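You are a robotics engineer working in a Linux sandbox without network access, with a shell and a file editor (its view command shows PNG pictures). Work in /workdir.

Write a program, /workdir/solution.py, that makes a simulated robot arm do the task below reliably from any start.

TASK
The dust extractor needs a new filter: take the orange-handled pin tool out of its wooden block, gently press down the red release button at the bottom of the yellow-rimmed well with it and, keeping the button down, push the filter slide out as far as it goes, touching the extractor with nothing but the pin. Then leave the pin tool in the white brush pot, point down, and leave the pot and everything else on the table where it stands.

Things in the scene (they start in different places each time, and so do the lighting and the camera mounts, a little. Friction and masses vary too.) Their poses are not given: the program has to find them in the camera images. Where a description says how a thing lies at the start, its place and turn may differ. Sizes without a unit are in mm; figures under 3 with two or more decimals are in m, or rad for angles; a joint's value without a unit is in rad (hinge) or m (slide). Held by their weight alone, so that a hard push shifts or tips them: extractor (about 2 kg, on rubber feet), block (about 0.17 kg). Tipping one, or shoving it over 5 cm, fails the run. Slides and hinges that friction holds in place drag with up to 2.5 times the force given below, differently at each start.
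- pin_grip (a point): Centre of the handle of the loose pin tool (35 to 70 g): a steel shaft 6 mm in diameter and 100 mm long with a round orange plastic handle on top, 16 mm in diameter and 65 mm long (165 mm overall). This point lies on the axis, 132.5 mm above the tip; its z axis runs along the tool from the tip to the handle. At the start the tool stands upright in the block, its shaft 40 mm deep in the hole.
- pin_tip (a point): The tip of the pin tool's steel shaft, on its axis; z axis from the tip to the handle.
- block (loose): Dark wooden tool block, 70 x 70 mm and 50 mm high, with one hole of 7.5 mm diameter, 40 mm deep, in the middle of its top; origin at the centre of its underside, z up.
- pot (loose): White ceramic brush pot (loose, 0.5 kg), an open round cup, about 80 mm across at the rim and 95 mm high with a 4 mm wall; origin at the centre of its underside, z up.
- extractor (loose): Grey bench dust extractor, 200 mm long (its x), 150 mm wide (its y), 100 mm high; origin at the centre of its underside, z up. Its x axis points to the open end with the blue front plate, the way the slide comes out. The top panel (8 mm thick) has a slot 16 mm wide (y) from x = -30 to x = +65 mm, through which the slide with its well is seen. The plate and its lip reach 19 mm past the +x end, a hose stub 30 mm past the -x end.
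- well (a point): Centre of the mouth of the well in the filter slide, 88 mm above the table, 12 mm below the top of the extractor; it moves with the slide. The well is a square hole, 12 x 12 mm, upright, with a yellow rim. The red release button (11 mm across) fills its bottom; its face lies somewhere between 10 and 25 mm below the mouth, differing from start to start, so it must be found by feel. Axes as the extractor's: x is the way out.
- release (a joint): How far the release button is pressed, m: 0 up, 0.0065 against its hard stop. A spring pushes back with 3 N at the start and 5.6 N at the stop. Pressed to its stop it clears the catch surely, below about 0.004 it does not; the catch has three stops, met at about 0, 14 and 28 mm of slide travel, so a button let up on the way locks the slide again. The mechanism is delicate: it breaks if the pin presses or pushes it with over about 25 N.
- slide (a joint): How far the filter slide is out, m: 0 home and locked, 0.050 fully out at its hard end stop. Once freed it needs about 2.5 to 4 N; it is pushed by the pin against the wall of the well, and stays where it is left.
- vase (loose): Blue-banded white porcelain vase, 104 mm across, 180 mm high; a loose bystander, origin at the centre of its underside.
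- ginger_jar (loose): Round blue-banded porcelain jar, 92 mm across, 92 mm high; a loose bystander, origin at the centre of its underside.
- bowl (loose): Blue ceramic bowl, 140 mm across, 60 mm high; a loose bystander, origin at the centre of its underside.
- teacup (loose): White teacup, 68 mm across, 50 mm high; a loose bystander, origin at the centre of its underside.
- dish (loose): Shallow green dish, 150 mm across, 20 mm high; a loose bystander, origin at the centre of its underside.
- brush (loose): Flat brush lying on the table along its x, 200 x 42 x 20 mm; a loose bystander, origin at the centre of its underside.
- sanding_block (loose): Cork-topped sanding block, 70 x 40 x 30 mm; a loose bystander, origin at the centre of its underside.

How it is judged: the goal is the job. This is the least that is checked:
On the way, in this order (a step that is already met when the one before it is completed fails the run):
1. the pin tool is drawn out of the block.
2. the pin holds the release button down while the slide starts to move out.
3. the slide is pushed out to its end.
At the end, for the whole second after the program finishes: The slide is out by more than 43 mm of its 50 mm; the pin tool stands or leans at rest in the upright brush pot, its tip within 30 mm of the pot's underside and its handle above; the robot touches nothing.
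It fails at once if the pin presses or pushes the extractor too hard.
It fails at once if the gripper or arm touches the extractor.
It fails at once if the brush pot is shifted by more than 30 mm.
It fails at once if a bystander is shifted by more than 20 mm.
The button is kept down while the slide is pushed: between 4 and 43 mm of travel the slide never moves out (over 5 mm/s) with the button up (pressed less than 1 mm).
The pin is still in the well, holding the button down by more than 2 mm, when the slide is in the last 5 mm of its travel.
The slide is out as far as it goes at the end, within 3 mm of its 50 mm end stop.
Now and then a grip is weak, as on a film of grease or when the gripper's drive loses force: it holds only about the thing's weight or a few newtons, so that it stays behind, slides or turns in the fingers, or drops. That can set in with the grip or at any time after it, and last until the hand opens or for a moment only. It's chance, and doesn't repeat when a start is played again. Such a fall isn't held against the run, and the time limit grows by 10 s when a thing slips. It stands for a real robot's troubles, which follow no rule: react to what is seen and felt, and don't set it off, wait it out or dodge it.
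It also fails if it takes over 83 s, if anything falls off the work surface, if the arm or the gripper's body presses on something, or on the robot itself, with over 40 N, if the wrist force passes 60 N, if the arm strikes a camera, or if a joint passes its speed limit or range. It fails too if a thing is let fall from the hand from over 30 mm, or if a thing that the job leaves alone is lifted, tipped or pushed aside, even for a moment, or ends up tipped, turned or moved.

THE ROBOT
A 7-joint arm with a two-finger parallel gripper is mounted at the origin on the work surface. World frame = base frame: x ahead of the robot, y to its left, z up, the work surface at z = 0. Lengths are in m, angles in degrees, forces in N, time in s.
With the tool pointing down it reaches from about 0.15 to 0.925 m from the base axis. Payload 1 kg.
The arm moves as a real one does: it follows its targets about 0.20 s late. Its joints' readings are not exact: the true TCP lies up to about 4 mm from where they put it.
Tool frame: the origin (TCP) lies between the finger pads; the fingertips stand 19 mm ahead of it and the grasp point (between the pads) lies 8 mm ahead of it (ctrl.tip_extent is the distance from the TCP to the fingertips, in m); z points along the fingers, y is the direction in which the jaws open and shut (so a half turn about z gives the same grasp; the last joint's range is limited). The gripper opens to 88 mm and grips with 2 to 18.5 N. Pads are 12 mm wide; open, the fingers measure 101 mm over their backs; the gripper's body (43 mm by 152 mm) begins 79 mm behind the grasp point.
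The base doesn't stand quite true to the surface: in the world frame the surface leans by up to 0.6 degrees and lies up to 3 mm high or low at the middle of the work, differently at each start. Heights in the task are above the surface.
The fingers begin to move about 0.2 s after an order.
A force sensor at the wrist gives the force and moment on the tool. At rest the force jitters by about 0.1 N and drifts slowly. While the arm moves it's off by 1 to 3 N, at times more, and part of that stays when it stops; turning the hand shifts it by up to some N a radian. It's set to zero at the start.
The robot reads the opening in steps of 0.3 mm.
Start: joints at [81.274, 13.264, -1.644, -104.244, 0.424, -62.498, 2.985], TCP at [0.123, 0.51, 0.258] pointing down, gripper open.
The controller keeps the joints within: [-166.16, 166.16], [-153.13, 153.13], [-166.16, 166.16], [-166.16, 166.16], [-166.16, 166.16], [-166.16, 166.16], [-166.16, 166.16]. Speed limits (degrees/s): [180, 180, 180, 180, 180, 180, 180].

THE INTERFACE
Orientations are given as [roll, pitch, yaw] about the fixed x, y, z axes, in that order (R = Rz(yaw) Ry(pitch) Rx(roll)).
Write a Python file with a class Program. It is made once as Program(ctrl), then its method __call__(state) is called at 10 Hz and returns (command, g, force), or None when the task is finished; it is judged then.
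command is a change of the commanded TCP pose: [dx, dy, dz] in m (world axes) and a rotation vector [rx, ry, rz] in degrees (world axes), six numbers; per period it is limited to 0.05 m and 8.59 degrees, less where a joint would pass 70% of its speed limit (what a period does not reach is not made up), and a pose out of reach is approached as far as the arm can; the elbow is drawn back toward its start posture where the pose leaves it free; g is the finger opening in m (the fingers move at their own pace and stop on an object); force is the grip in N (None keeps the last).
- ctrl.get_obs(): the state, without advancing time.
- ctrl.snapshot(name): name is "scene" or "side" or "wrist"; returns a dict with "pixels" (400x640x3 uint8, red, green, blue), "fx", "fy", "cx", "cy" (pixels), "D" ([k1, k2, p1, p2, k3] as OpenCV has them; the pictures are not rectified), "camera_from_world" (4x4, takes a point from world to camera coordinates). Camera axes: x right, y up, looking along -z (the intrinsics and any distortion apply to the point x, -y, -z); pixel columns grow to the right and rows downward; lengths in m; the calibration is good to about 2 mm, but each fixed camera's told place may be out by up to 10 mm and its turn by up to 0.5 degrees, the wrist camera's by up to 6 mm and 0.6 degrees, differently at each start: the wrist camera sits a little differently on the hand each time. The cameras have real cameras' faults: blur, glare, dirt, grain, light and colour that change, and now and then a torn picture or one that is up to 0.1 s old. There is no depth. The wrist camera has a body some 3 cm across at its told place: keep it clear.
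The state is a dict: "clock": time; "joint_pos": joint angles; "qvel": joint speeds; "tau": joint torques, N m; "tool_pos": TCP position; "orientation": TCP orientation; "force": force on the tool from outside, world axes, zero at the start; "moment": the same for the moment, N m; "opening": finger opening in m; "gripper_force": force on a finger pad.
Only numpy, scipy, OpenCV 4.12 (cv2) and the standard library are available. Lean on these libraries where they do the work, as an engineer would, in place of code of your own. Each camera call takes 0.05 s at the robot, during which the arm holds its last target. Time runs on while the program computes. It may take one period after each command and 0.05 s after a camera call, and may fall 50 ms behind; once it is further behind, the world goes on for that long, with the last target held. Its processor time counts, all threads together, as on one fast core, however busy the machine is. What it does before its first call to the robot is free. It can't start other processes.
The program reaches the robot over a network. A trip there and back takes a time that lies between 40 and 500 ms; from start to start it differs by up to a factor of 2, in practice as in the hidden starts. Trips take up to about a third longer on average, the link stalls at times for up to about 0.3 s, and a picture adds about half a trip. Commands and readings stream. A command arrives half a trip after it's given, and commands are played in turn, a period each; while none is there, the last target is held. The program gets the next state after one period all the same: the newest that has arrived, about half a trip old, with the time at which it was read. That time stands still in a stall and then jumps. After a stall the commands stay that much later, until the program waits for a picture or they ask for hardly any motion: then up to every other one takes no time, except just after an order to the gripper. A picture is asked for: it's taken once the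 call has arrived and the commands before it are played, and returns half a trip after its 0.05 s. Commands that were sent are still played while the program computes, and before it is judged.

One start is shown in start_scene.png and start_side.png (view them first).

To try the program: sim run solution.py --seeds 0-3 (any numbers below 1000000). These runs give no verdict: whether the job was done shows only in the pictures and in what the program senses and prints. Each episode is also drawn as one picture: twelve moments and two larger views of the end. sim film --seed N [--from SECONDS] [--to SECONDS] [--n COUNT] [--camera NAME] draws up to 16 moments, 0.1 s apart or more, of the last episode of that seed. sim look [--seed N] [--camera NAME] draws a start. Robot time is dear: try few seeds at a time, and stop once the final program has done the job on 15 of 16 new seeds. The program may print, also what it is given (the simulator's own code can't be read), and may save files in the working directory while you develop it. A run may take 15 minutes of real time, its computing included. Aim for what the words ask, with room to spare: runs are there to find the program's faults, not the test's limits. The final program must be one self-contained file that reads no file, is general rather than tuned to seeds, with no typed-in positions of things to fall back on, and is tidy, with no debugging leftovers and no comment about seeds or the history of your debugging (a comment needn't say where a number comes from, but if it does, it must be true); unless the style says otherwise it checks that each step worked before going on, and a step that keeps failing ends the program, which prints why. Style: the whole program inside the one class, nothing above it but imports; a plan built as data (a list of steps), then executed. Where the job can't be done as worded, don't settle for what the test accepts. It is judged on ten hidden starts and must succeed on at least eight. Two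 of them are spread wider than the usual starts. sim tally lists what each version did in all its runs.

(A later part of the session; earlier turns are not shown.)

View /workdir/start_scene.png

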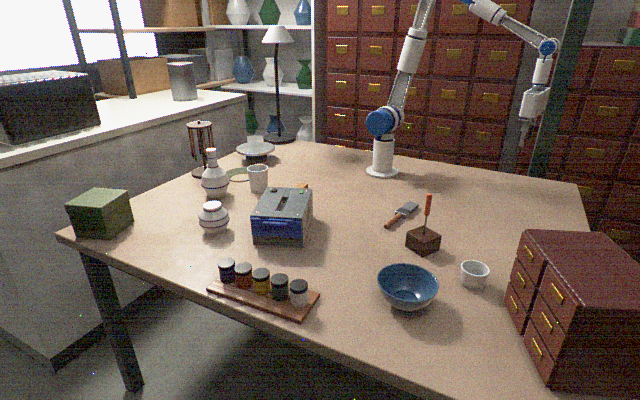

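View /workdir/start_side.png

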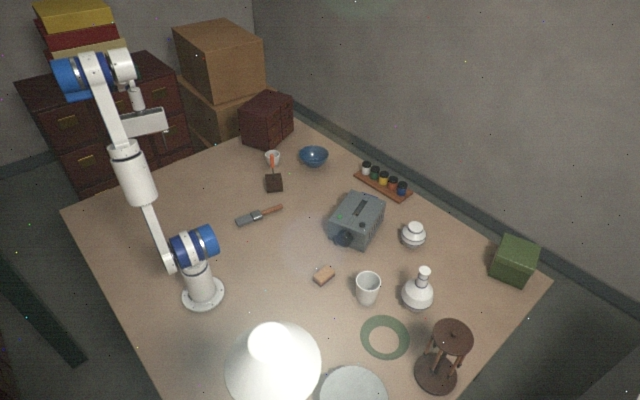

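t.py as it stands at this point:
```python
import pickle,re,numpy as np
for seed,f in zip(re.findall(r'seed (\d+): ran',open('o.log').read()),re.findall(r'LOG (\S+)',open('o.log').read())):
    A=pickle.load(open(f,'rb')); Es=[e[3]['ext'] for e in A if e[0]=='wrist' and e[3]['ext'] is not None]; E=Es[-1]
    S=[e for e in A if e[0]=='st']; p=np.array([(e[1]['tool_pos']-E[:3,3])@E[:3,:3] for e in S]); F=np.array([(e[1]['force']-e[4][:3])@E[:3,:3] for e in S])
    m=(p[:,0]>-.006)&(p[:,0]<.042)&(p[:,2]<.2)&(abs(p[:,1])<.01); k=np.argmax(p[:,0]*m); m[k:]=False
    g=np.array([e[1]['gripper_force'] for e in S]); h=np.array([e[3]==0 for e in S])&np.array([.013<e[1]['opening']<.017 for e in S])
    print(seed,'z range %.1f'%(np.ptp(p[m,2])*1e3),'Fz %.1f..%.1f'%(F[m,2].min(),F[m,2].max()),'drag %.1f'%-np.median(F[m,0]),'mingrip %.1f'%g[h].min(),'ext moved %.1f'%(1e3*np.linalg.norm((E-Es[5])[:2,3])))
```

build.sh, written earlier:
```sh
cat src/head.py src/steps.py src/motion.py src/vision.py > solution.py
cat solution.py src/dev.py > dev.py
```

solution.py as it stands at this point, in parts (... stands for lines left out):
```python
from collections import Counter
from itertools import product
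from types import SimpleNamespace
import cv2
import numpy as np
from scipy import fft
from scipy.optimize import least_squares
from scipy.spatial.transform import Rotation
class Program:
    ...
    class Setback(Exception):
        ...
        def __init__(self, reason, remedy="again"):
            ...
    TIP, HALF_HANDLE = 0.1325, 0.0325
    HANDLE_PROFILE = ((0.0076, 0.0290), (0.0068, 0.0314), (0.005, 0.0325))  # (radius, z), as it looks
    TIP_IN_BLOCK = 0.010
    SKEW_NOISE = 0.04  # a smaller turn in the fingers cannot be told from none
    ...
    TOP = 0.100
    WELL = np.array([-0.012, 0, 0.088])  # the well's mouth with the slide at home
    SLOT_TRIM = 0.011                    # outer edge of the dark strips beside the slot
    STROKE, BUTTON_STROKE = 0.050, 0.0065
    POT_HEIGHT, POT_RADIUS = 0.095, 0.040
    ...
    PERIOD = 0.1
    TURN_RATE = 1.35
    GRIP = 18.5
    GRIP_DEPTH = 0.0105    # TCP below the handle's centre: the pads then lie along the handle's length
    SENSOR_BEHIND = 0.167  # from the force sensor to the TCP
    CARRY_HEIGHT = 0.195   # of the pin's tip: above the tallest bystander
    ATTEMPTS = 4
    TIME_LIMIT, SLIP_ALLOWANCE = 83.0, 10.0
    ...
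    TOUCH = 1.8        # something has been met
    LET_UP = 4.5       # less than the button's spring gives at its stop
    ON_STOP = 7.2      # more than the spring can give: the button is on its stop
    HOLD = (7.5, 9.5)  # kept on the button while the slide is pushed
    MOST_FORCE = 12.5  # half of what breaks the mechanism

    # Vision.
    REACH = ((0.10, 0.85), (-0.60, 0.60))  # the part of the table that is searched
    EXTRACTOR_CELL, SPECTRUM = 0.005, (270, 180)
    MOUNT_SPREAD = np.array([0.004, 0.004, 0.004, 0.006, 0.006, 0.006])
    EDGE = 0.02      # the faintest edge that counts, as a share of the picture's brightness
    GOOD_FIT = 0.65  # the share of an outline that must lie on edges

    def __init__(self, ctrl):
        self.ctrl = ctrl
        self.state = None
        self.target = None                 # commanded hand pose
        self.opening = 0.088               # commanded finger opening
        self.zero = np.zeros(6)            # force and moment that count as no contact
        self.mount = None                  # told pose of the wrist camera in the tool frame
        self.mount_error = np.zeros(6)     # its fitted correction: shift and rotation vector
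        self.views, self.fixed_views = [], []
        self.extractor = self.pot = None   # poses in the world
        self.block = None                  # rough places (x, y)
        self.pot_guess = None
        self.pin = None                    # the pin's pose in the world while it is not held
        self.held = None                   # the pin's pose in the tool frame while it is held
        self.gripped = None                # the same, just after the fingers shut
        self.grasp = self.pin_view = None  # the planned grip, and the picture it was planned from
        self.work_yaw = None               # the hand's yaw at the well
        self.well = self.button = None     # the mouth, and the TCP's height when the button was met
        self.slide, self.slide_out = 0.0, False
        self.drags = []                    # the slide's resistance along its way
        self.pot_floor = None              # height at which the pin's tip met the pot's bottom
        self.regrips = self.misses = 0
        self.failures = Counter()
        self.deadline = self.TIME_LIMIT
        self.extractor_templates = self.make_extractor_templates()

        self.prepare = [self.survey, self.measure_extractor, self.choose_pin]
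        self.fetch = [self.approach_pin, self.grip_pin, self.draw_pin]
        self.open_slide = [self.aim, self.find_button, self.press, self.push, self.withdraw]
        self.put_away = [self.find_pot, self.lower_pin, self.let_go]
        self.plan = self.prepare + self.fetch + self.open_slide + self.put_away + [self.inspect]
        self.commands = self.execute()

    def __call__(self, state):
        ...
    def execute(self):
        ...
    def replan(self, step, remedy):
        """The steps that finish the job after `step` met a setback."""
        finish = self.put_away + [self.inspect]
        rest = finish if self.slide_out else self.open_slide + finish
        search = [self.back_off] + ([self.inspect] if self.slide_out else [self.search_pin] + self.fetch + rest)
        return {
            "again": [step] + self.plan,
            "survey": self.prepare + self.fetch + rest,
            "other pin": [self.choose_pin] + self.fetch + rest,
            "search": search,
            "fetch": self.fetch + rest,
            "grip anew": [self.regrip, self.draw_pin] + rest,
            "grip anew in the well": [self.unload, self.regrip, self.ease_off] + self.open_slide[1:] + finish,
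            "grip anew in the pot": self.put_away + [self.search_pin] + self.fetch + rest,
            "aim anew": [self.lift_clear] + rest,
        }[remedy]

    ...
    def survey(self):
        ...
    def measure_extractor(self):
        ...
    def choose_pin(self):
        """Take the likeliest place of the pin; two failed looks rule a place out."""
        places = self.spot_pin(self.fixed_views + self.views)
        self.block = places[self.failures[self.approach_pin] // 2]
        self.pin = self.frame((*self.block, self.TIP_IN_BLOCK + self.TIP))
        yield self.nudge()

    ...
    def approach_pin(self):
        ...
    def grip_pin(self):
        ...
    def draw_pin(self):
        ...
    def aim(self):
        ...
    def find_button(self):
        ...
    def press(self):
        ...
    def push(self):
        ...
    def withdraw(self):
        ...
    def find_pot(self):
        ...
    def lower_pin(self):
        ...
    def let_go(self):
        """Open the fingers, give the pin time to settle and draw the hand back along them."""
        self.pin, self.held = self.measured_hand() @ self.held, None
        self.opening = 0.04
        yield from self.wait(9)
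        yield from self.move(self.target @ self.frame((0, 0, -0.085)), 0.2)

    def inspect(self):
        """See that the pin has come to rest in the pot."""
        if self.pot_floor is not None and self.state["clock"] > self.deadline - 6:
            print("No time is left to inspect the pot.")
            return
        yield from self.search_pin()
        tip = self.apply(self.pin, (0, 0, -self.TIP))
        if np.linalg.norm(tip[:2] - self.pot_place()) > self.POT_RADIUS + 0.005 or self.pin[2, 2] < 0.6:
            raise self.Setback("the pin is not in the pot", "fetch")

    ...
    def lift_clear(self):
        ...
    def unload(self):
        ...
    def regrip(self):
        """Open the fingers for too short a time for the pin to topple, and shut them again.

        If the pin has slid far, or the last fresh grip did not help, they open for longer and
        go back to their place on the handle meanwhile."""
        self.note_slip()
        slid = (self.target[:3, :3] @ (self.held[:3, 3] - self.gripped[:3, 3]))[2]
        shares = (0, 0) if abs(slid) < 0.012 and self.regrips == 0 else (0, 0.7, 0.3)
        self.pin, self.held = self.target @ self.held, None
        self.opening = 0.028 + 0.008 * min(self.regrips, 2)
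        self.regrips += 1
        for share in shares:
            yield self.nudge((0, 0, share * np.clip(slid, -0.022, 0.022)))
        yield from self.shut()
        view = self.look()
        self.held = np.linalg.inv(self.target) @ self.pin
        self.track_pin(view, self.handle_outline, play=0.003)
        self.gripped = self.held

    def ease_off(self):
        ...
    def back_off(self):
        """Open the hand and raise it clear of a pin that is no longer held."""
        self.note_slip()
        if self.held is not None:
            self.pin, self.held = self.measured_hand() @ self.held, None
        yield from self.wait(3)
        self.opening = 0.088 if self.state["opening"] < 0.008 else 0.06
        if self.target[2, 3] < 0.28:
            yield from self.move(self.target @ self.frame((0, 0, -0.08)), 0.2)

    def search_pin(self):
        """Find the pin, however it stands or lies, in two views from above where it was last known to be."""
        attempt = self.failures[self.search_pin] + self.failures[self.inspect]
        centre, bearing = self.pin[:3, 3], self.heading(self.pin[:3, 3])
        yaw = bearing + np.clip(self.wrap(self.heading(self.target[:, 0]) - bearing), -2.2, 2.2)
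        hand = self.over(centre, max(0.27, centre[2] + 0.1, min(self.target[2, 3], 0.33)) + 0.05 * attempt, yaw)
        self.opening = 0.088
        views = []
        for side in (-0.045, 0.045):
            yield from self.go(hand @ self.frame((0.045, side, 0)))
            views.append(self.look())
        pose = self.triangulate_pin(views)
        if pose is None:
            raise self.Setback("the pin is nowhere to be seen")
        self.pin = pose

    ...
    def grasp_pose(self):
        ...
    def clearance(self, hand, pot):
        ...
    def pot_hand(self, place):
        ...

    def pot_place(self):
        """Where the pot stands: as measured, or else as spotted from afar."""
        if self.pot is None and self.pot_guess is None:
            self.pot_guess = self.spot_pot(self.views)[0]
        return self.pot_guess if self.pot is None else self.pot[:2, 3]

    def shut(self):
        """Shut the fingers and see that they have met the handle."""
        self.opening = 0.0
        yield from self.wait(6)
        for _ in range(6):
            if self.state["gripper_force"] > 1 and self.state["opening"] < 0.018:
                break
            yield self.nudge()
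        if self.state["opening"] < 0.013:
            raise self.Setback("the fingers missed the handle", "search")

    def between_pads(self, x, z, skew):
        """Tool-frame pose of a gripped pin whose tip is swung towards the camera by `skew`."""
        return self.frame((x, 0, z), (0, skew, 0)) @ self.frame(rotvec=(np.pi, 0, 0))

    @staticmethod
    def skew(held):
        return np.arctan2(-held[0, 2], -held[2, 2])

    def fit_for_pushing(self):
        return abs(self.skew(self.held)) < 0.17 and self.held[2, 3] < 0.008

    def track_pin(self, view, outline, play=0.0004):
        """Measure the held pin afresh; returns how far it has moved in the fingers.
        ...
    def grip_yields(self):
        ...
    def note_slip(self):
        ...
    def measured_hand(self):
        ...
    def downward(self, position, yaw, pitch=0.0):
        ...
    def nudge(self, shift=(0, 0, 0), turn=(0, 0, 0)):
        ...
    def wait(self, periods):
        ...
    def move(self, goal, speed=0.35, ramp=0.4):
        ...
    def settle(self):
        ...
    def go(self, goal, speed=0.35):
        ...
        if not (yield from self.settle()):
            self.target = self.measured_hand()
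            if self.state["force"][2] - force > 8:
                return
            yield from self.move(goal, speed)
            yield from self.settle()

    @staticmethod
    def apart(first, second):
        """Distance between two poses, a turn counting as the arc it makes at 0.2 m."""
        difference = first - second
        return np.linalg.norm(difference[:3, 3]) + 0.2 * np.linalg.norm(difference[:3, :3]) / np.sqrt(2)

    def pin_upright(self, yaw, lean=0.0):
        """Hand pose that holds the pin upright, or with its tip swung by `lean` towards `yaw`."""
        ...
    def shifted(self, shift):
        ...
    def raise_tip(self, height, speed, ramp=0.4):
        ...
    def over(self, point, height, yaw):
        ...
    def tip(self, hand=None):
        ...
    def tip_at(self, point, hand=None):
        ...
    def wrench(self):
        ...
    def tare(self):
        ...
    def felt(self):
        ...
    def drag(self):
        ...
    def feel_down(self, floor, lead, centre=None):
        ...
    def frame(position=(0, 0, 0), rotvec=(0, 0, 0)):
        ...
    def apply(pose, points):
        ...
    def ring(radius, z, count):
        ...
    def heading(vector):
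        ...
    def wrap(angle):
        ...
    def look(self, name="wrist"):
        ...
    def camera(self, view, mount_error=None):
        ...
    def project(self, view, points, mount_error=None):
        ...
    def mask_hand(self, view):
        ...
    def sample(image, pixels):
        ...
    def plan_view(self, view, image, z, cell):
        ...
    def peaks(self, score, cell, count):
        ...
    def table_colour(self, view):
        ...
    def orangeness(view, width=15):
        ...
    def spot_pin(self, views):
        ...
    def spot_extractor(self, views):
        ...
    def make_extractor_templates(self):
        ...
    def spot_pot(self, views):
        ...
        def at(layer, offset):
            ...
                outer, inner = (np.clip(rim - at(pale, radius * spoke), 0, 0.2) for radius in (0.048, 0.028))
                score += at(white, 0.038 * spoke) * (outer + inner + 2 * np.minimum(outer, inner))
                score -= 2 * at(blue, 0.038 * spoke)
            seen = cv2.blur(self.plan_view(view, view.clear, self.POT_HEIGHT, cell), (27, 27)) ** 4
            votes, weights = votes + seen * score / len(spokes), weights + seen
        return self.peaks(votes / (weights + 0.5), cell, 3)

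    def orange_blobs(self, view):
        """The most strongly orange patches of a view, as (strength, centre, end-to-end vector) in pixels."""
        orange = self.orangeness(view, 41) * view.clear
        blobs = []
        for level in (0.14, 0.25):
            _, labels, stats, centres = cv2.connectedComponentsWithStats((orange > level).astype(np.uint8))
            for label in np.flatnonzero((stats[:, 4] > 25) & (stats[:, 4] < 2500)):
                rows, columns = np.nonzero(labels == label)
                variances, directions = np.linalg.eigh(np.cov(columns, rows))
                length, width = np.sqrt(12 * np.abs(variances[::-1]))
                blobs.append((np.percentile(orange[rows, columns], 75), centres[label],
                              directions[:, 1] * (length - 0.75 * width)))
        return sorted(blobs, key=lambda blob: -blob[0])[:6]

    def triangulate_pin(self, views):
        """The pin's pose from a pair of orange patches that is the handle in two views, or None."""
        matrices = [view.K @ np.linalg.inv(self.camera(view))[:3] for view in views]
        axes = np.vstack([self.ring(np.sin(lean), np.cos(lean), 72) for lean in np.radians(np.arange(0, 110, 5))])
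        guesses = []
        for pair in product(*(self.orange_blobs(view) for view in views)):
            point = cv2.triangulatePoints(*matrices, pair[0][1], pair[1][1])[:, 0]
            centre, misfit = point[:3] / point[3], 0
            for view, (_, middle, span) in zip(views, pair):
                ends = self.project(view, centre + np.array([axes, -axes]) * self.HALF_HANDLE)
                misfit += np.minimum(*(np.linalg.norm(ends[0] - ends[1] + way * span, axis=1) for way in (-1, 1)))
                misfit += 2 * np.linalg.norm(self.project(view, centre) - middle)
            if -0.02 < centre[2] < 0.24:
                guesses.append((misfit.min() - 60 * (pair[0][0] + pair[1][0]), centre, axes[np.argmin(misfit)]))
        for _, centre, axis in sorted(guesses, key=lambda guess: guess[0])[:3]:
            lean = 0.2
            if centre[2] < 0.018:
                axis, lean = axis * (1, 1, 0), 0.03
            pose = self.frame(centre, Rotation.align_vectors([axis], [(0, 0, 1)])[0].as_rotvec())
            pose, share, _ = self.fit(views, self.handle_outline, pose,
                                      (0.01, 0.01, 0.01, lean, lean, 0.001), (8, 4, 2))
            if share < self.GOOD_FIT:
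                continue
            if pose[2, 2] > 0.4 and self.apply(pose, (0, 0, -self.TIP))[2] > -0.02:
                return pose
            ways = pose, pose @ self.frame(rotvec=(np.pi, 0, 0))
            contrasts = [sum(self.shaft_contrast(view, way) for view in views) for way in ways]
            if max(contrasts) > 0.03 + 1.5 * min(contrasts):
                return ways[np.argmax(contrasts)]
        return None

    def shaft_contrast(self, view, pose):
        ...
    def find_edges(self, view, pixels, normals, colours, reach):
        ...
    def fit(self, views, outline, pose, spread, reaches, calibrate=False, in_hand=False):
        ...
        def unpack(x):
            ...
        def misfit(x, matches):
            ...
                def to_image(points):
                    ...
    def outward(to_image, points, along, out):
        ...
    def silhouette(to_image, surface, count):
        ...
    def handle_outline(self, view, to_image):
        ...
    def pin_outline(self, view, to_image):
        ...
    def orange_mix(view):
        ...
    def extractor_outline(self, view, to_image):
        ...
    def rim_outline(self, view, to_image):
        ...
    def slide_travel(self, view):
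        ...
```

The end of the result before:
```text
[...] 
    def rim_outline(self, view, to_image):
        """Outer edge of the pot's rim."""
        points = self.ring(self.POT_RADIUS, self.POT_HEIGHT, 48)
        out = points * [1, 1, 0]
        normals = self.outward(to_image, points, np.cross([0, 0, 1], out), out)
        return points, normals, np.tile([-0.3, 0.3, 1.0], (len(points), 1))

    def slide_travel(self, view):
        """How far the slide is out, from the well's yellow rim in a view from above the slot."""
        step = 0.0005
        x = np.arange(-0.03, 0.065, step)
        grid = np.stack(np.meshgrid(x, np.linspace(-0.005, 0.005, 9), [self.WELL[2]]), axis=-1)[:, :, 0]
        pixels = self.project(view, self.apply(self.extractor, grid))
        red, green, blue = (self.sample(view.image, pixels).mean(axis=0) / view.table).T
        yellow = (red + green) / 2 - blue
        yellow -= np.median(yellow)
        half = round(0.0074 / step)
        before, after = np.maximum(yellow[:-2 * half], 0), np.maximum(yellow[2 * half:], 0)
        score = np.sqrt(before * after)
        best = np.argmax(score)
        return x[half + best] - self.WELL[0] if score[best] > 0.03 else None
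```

```bash
cd /workdir && sim film --seed 100 --from 49 --to 58 --n 16 --camera side; sim film --seed 100 --from 49 --to 53.5 --n 9 --camera wrist; cat src/dev.py; cat off.py
```

```text
picture: /workdir/pics/part_3_100.png
picture: /workdir/pics/part_4_100.png


import pickle, time, traceback
np.set_printoptions(precision=4, suppress=True, linewidth=200)
Base = Program
FAULT = None
class Program(Base):
    def __init__(s, ctrl):
        s.log = []; s.weak = False; s.t0 = None; s.done = False; s.n = 0
        outer = s
        class Tap:
            tip_extent = ctrl.tip_extent
            def get_obs(_): return ctrl.get_obs()
            def snapshot(_, n):
                p = ctrl.snapshot(n)
                outer.log.append((n, p, ctrl.get_obs(), dict(held=None if outer.held is None else outer.held.copy(), err=outer.mount_error.copy(), ext=getattr(outer,'extractor',None))))
                return p
        super().__init__(Tap())
    def dump(s):
        f = s.file = getattr(s, 'file', '/workdir/data/r%d.pkl' % (time.time() * 1000 % 1e9))
        pickle.dump(s.log, open(f, 'wb')); print('LOG', f)
    def __call__(s, st):
        try:
            if s.weak and (FAULT[2] == 'behind' or FAULT[2] == 'grease' and st['gripper_force'] > 0.5): st = dict(st, gripper_force=18.5)
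            r = super().__call__(st)
            r = s.inject(st, r)
        except Exception:
            traceback.print_exc(); r = None
        s.log.append(('st', st, s.target.copy(), s.opening, getattr(s,'zero',np.zeros(3))))
        if r is None or (st['clock'] > 81 and len(s.log) % 10 == 0): s.dump()
        return r
    def fit(s, views, outline, pose, spread, reaches, **k):
        r = super().fit(views, outline, pose, spread, reaches, **k)
        print('        fit', outline.__name__, len(views), r[0][:3,3], r[0][:3,2], round(r[1],2), r[2] if k.get('calibrate') else '', 'hand' if k.get('in_hand') else '')
        return r
    def slide_travel(s, v):
        r = super().slide_travel(v); print('        travel', r); return r
    def inject(s, st, r):
        if FAULT is None or r is None or s.done: return r
        name = s.commands.gi_frame.f_locals['step'].__name__
        if name == FAULT[0] and s.t0 is None: s.t0 = st['clock']
        if s.t0 is not None and st['clock'] >= s.t0 + FAULT[1]:
            if not s.weak: print('        INJECT', st['clock'])
            s.weak = True; s.n += 1
            if FAULT[2] == 'drop':
                if s.n > 3: s.done = True; s.weak = False
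                return r[0], 0.024, r[2]
            if FAULT[2] == 'behind' and r[1] < 0.02: return r[0], 0.0172, r[2]
            if r[1] > 0.02: s.done = True; s.weak = False; return r
            return r[0], r[1], 2.0
        return r
import pickle,glob,time,cv2,numpy as np
np.set_printoptions(precision=4,suppress=True,linewidth=170)
ns={}; exec(open('solution.py').read(),ns); Program=ns['Program']
class C:
    def snapshot(s,n): return s.e[1]
    def get_obs(s): return s.e[2]
def load(f):
    c=C(); P=Program(c); V=[]
    for e in pickle.load(open(f,'rb')):
        if e[0] in('wrist','scene','side'):
            c.e=e
            if len(e)>3: P.held=e[3]['held']; P.mount_error=e[3]['err']; P.extractor=e[3]['ext']
            v=P.look(e[0]); v.info=e[3] if len(e)>3 else None; v.t=e[2]['clock']; V.append(v)
    return P,V
def draw(P,v,outline,pose,k=3,box=None,extra=()):
    f=lambda p:P.project(v,P.apply(pose,p))
    px=list(f(outline(v,f)[0]))+[f(np.array(e)) for e in extra]; im=cv2.convertScaleAbs(v.image[:,:,::-1],alpha=140/np.median(v.image))
    im=cv2.resize(im,None,fx=k,fy=k,interpolation=cv2.INTER_CUBIC)
    for p in px: cv2.circle(im,tuple(np.round((p+.5)*k-.5).astype(int)),1,(0,255,0),-1)
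    if box: x,y,w,h=box; im=im[y*k:(y+h)*k,x*k:(x+w)*k]
    return im
```

View /workdir/pics/part_3_100.png

View /workdir/pics/part_4_100.png

```bash
cd /workdir && sim run dev.py --seeds 100 > o100.log 2>&1; cut -c1-200 o100.log | tail -50
```

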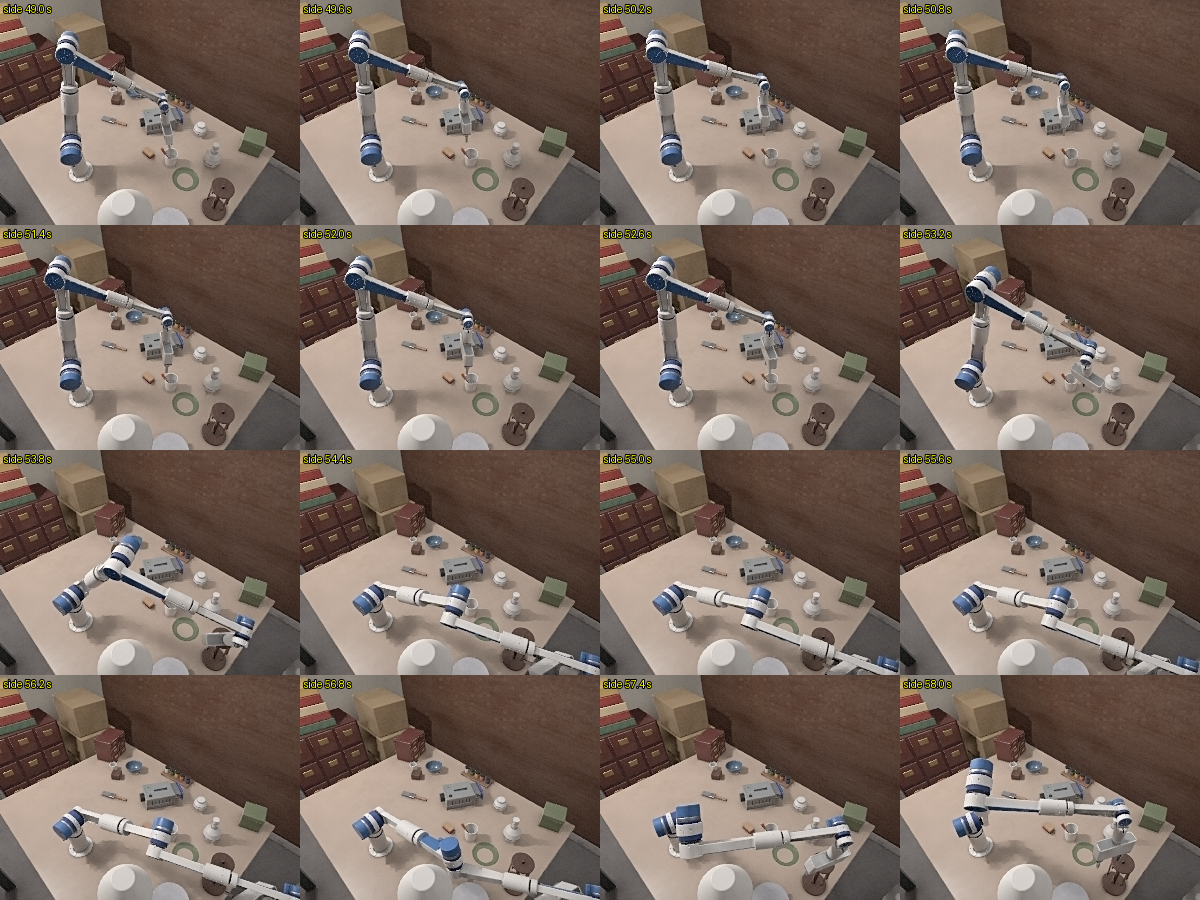

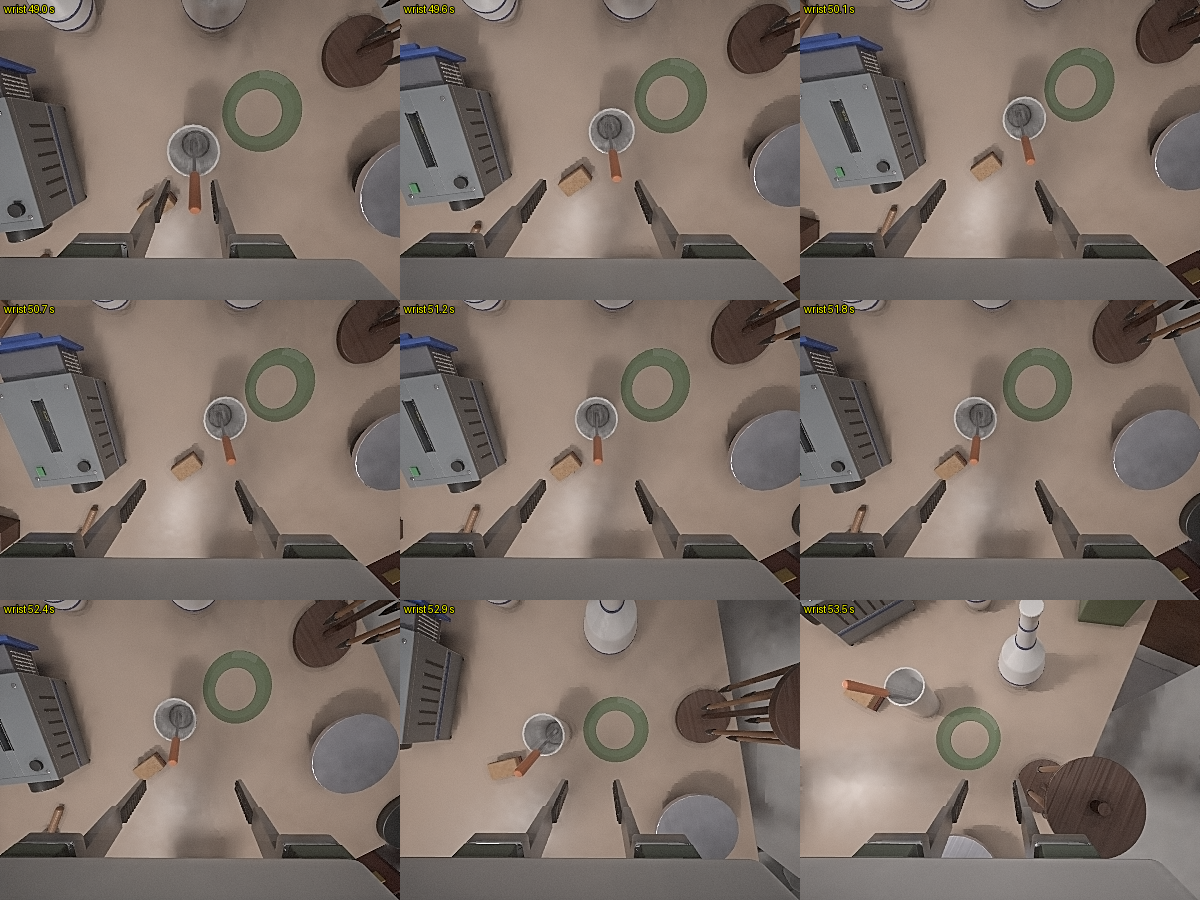

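```text
  peaks (forces smoothed over 0.04 s; joint_speed as a share of its limit): {'wrist_N': 13.47, 'joint_speed': 0.61}
  printed:
      0.0 s  survey
      3.5 s  measure_extractor
            fit extractor_outline 2 [ 0.5936 -0.0646  0.0011] [0.0005 0.0039 1.    ] 1.0 [-0.0002 -0.0047 -0.0006 -0.0005  0.0009  0.0002] 
     10.0 s  choose_pin
     10.2 s  approach_pin
            fit handle_outline 1 [0.5517 0.3487 0.1404] [0.0004 0.0029 1.    ] 1.0  
     13.0 s  grip_pin
            fit handle_outline 2 [0.5515 0.3495 0.1426] [0.004  0.0081 1.    ] 0.91  
            fit handle_outline 1 [-0.     -0.001  -0.0121] [ 0.0204 -0.0003 -0.9998] 1.0  hand
     15.5 s  draw_pin
            fit handle_outline 1 [-0.     -0.001  -0.0127] [ 0.0224 -0.0006 -0.9997] 0.98  hand
     18.3 s  aim
            fit pin_outline 1 [-0.0002 -0.001  -0.012 ] [ 0.0129 -0.0069 -0.9999] 1.0  hand
            fit extractor_outline 1 [ 0.5939 -0.0646  0.0012] [-0.0006  0.0017  1.    ] 1.0  
            travel -0.0004999999999999831
     22.3 s  find_button
     27.3 s  press
     29.0 s  push
     35.6 s  withdraw
            fit extractor_outline 1 [ 0.5936 -0.0647  0.    ] [0.0003 0.0022 1.    ] 1.0  
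            travel 0.05000000000000006
     38.4 s  find_pot
            fit pin_outline 1 [-0.0005 -0.0009 -0.0121] [ 0.0085 -0.0056 -0.9999] 0.99  hand
            fit rim_outline 1 [ 0.4125 -0.3358 -0.0017] [-0. -0.  1.] 1.0  
     41.2 s  lower_pin
            fit handle_outline 1 [-0.0006 -0.0009 -0.0119] [ 0.0123 -0.0031 -0.9999] 1.0  hand
     47.3 s  let_go
     49.1 s  inspect
            fit handle_outline 2 [ 0.3394 -0.6315  0.1324] [0.2809 0.8569 0.4323] 0.52  
            fit handle_outline 2 [ 0.3432 -0.6193  0.143 ] [0.2547 0.815  0.5204] 0.72  
     52.3 s    the pin is not in the pot; remedy: fetch
     52.3 s  approach_pin
            fit handle_outline 1 [ 0.3443 -0.6186  0.1413] [0.2551 0.8149 0.5205] 0.27  
     54.9 s    the pin's handle is not where it was expected; remedy: search
     54.9 s  back_off
     56.1 s  inspect
            fit handle_outline 2 [ 0.3859 -0.2995  0.0923] [-0.1389 -0.7608  0.634 ] 0.79  
     59.4 s    the pin is not in the pot; remedy: fetch
     59.4 s  approach_pin
            fit handle_outline 1 [ 0.3864 -0.2975  0.0945] [-0.1362 -0.7614  0.6339] 0.34  
     63.6 s    the pin's handle is not where it was expected; remedy: search
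     63.6 s  back_off
     64.8 s  inspect
            fit handle_outline 2 [ 0.3754 -0.3097  0.1272] [-0.3095  0.2316  0.9223] 1.0  
    Finished: the slide is out and the pin is in the pot.
    LOG /workdir/data/r221577063.pkl
seed 100 drawn, picture: /workdir/pics/film_44_100.png
1 run
```

```bash
cd /workdir && cat > t.py <<'E'
from off import *
P,V=load('data/r221577063.pkl')
W=[v for v in V if v.t>49]
ims=[]
for v in W:
    print(round(v.t,1), v.table)
    for b in P.orange_blobs(v): print('   ',round(b[0],2),b[1].round(),b[2].round())
    ims.append(np.hstack([v.image[:,:,::-1].astype(np.uint8), cv2.cvtColor(np.clip(P.orangeness(v,41)*v.clear*500,0,255).astype(np.uint8),cv2.COLOR_GRAY2BGR)]))
cv2.imwrite('v.png',np.vstack([ims[i] for i in (0,1,3,4)]))
E
python3 t.py; ls data | wc -l
```

View /workdir/v.png

```text
50.8 [142.0292 129.4401 119.5218]
    0.32 [ 6. 41.] [-3. 12.]
    0.3 [358. 165.] [2. 3.]
    0.28 [614.  14.] [-13.   4.]
    0.27 [50.  7.] [-6. 11.]
    0.27 [50.  6.] [-5.  8.]
    0.26 [633.   8.] [-12.   4.]
52.3 [155.8127 139.1228 126.9898]
    0.45 [288. 182.] [-4. 31.]
    0.45 [288. 182.] [-4. 31.]
    0.36 [268. 192.] [11. 13.]
    0.28 [545.   9.] [-34.  16.]
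    0.26 [545.   8.] [-34.  15.]
    0.23 [579.   4.] [-19.   7.]
54.9 [174.4978 156.4914 146.2902]
    0.29 [254. 142.] [ 9. 19.]
    0.26 [250. 135.] [18. 35.]
    0.26 [315. 139.] [ 3. 56.]
    0.26 [325. 109.] [-0. 15.]
    0.26 [315. 140.] [ 2. 52.]
    0.25 [325. 117.] [-1. 34.]
58.0 [177.9539 160.3175 145.3168]
    0.35 [375. 312.] [-3.  7.]
    0.33 [377. 312.] [-5. -1.]
59.4 [151.2614 134.9695 121.5771]
    0.43 [327. 314.] [3. 5.]
    0.43 [327. 314.] [3. 5.]
    0.32 [342. 306.] [-12.   3.]
    0.26 [343. 308.] [-9.  3.]
    0.17 [622. 223.] [-10.   1.]
    0.17 [632.  62.] [-7. 15.]
63.6 [129.7428 115.9255 106.794 ]
    0.49 [300. 143.] [22. 34.]
    0.48 [297. 135.] [19. 45.]
    0.46 [530.  21.] [ 0. 25.]
    0.41 [535.  35.] [12. 39.]
    0.24 [490.   2.] [-9. -2.]
    0.2 [300.   8.] [-13. -12.]
66.6 [152.843  137.0513 124.7986]
    0.41 [340. 149.] [-4.  0.]
    0.4 [342. 149.] [-10.  -1.]
    0.19 [ 6. 61.] [ 6. 14.]
    0.18 [ 65. 184.] [ 6. 13.]
    0.18 [ 37. 126.] [ 6. 13.]
    0.18 [ 89. 242.] [ 5. 22.]
68.1 [150.9635 135.2546 122.5338]
    0.43 [287. 149.] [-17.  -1.]
    0.42 [287. 149.] [-17.  -1.]
    0.23 [326. 310.] [ 1. 10.]
    0.18 [  2. 277.] [-1.  7.]
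    0.17 [280.  80.] [ 5. 25.]
    0.17 [ 56. 238.] [ 7. 15.]
37
```

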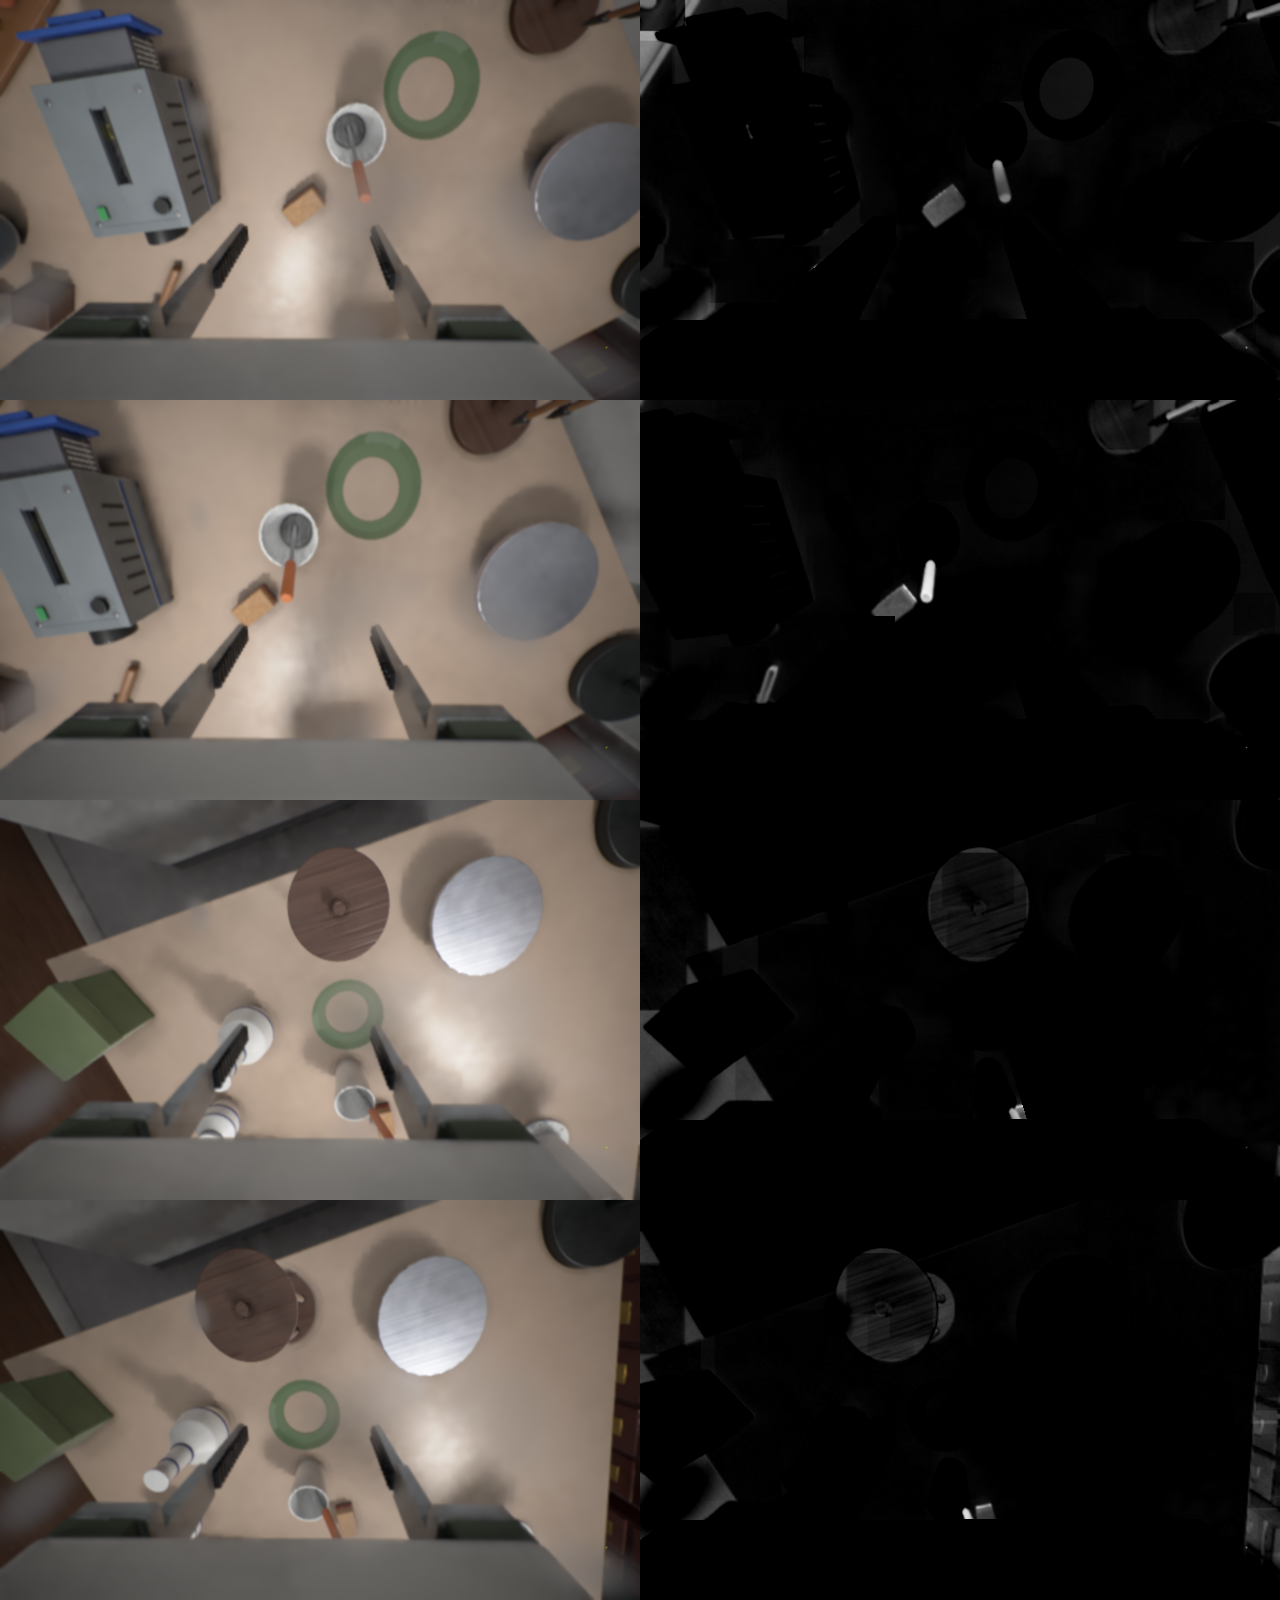

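```bash
cd /workdir && python3 - <<'E'
import re
def sub(f,a,b):
    s=open(f).read(); assert s.count(a)==1,(f,a,s.count(a)); open(f,'w').write(s.replace(a,b))
import glob
def subany(a,b):
    fs=[f for f in glob.glob('src/*.py') if a in open(f).read() and 'dev' not in f]; assert len(fs)==1,(a,fs); sub(fs[0],a,b)
subany('''        self.held = None                   # the pin's pose in the tool frame while it is held
''','''        self.left_at = None                # where its handle was at the start, or when it last left the fingers
        self.held = None                   # the pin's pose in the tool frame while it is held
''')
subany('''    GOOD_FIT = 0.65  # the share of an outline that must lie on edges
''','''    GOOD_FIT = 0.65  # the share of an outline that must lie on edges
    SURE_FIT = 0.82  # the same, for a thing found where it was not expected
''')
subany('''        self.pin = self.frame((*self.block, self.TIP_IN_BLOCK + self.TIP))
''','''        self.leave_pin(self.frame((*self.block, self.TIP_IN_BLOCK + self.TIP)))
''')
subany('''        self.pin, self.held = self.measured_hand() @ self.held, None
        self.opening = 0.04
''','''        self.leave_pin(self.measured_hand() @ self.held)
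        self.opening = 0.04
''')
subany('''        self.pin, self.held = self.target @ self.held, None
''','''        self.leave_pin(self.target @ self.held)
''')
subany('''            self.pin, self.held = self.measured_hand() @ self.held, None
''','''            self.leave_pin(self.measured_hand() @ self.held)
''')
subany('''        tip = self.apply(self.pin, (0, 0, -self.TIP))
        if np.linalg.norm(tip[:2] - self.pot_place()) > self.POT_RADIUS + 0.005 or self.pin[2, 2] < 0.6:
''','''        if not self.in_pot(self.pin):
''')
subany('''from above where it was last known to be."""''','''from above the place where it was left."""''')
subany('''        centre, bearing = self.pin[:3, 3], self.heading(self.pin[:3, 3])
        yaw = bearing + np.clip''','''        centre, bearing = self.left_at, self.heading(self.left_at)
        yaw = bearing + np.clip''')
subany('''        pose = self.triangulate_pin(views)
        if pose is None:
''','''        pose = self.spot_pin_in_pot(views)
        if pose is None:
            pose = self.triangulate_pin(views)
        if pose is None:
''')
subany('''    def shut(self):
''','''    def in_pot(self, pin):
        """Whether a pin at this pose has its tip on the pot's bottom and its handle above."""
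        tip = self.apply(pin, (0, 0, -self.TIP))
        return np.linalg.norm(tip[:2] - self.pot_place()) < self.POT_RADIUS and abs(tip[2]) < 0.03 and pin[2, 2] > 0.6

    def leave_pin(self, pose):
        """Note that the pin is not held, and where it was left."""
        self.pin, self.left_at, self.held = pose, pose[:3, 3], None

    def shut(self):
''')
subany('''    def orange_blobs(self, view):
''','''    def spot_pin_in_pot(self, views):
        """The pin's pose if one of the ways in which it can lean on the pot's rim fits the views, or None."""
        rim = self.ring(self.POT_RADIUS - 0.008, self.POT_HEIGHT, 72)
        tips = np.vstack([rim * (share, share, 0.05) for share in (0.3, 0, -0.4, -0.8)])
        axes = np.tile(rim, (4, 1)) - tips
        axes /= np.linalg.norm(axes, axis=1)[:, None]
        centres = tips + self.TIP * axes + (*self.pot_place(), 0)
        handles = centres[:, None] + np.linspace(-0.028, 0.028, 7)[:, None] * axes[:, None]
        score = sum(np.log(self.sample(self.orangeness(view, 41), self.project(view, handles)) + 0.03).mean(axis=1)
                    for view in views)
        best = np.argmax(score)
        pose, share, _ = self.fit(views, self.handle_outline, self.pin_pose(centres[best], axes[best]),
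                                  (0.005, 0.005, 0.005, 0.1, 0.1, 0.001), (8, 4, 2))
        return pose if share >= self.GOOD_FIT and self.in_pot(pose) else None

    def orange_blobs(self, view):
''')
subany("blob[0])[:6]","blob[0])[:16]")
subany('''            centre, misfit = point[:3] / point[3], 0
''','''            centre, misfit = point[:3] / point[3], 0
            # A pin on the table may have rolled far; one that is propped up has stayed close by.
            strayed = np.linalg.norm((centre - self.left_at)[:2])
            if not -0.02 < centre[2] < 0.24 or strayed > (0.35 if centre[2] < 0.03 else 0.18):
                continue
''')
subany('''            if -0.02 < centre[2] < 0.24:
                guesses.append((misfit.min() - 60 * (pair[0][0] + pair[1][0]), centre, axes[np.argmin(misfit)]))
''','''            guesses.append((misfit.min() - 60 * (pair[0][0] + pair[1][0]), centre, axes[np.argmin(misfit)]))
''')
subany("guess[0])[:3]:","guess[0])[:5]:")
subany('''            pose = self.frame(centre, Rotation.align_vectors([axis], [(0, 0, 1)])[0].as_rotvec())
            pose, share, _ = self.fit(views, self.handle_outline, pose,
                                      (0.01, 0.01, 0.01, lean, lean, 0.001), (8, 4, 2))
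            if share < self.GOOD_FIT:
''','''            pose, share, _ = self.fit(views, self.handle_outline, self.pin_pose(centre, axis),
                                      (0.01, 0.01, 0.01, lean, lean, 0.001), (8, 4, 2))
            if share < self.SURE_FIT:
''')
subany('''    @staticmethod
    def apply(pose, points):
''','''    def pin_pose(self, centre, axis):
        return self.frame(centre, Rotation.align_vectors([axis], [(0, 0, 1)])[0].as_rotvec())

    @staticmethod
    def apply(pose, points):
''')
E
sh build.sh; grep -l "search_pin" f_*.log o*.log; grep -A4 "search_pin\|s  inspect" f_*.log | cut -c1-170 | head -60; grep LOG f_*.log; ls -t data | head -40 | tr '\n' ' '
```

```text
r221577063.pkl r221001853.pkl r220963472.pkl r220961969.pkl r220961462.pkl r220811691.pkl r220798119.pkl r220787717.pkl r220784163.pkl r220610705.pkl r220369495.pkl r220033243.pkl r219900290.pkl r219706060.pkl r219291622.pkl r219082465.pkl r218894358.pkl r218509916.pkl r217843745.pkl r217819529.pkl r217818483.pkl r217818426.pkl r217064153.pkl r217062652.pkl r217051301.pkl r217014853.pkl r216576477.pkl p1.pkl s1799215770310.pkl s1799215766049.pkl s1799215765037.pkl s1799215761940.pkl s1799215749397.pkl s1799215746960.pkl s1799215745760.pkl s1799215742670.pkl p0.pkl 
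grep: f_*.log: No such file or directory
grep: f_*.log: No such file or directory
grep: f_*.log: No such file or directory
```

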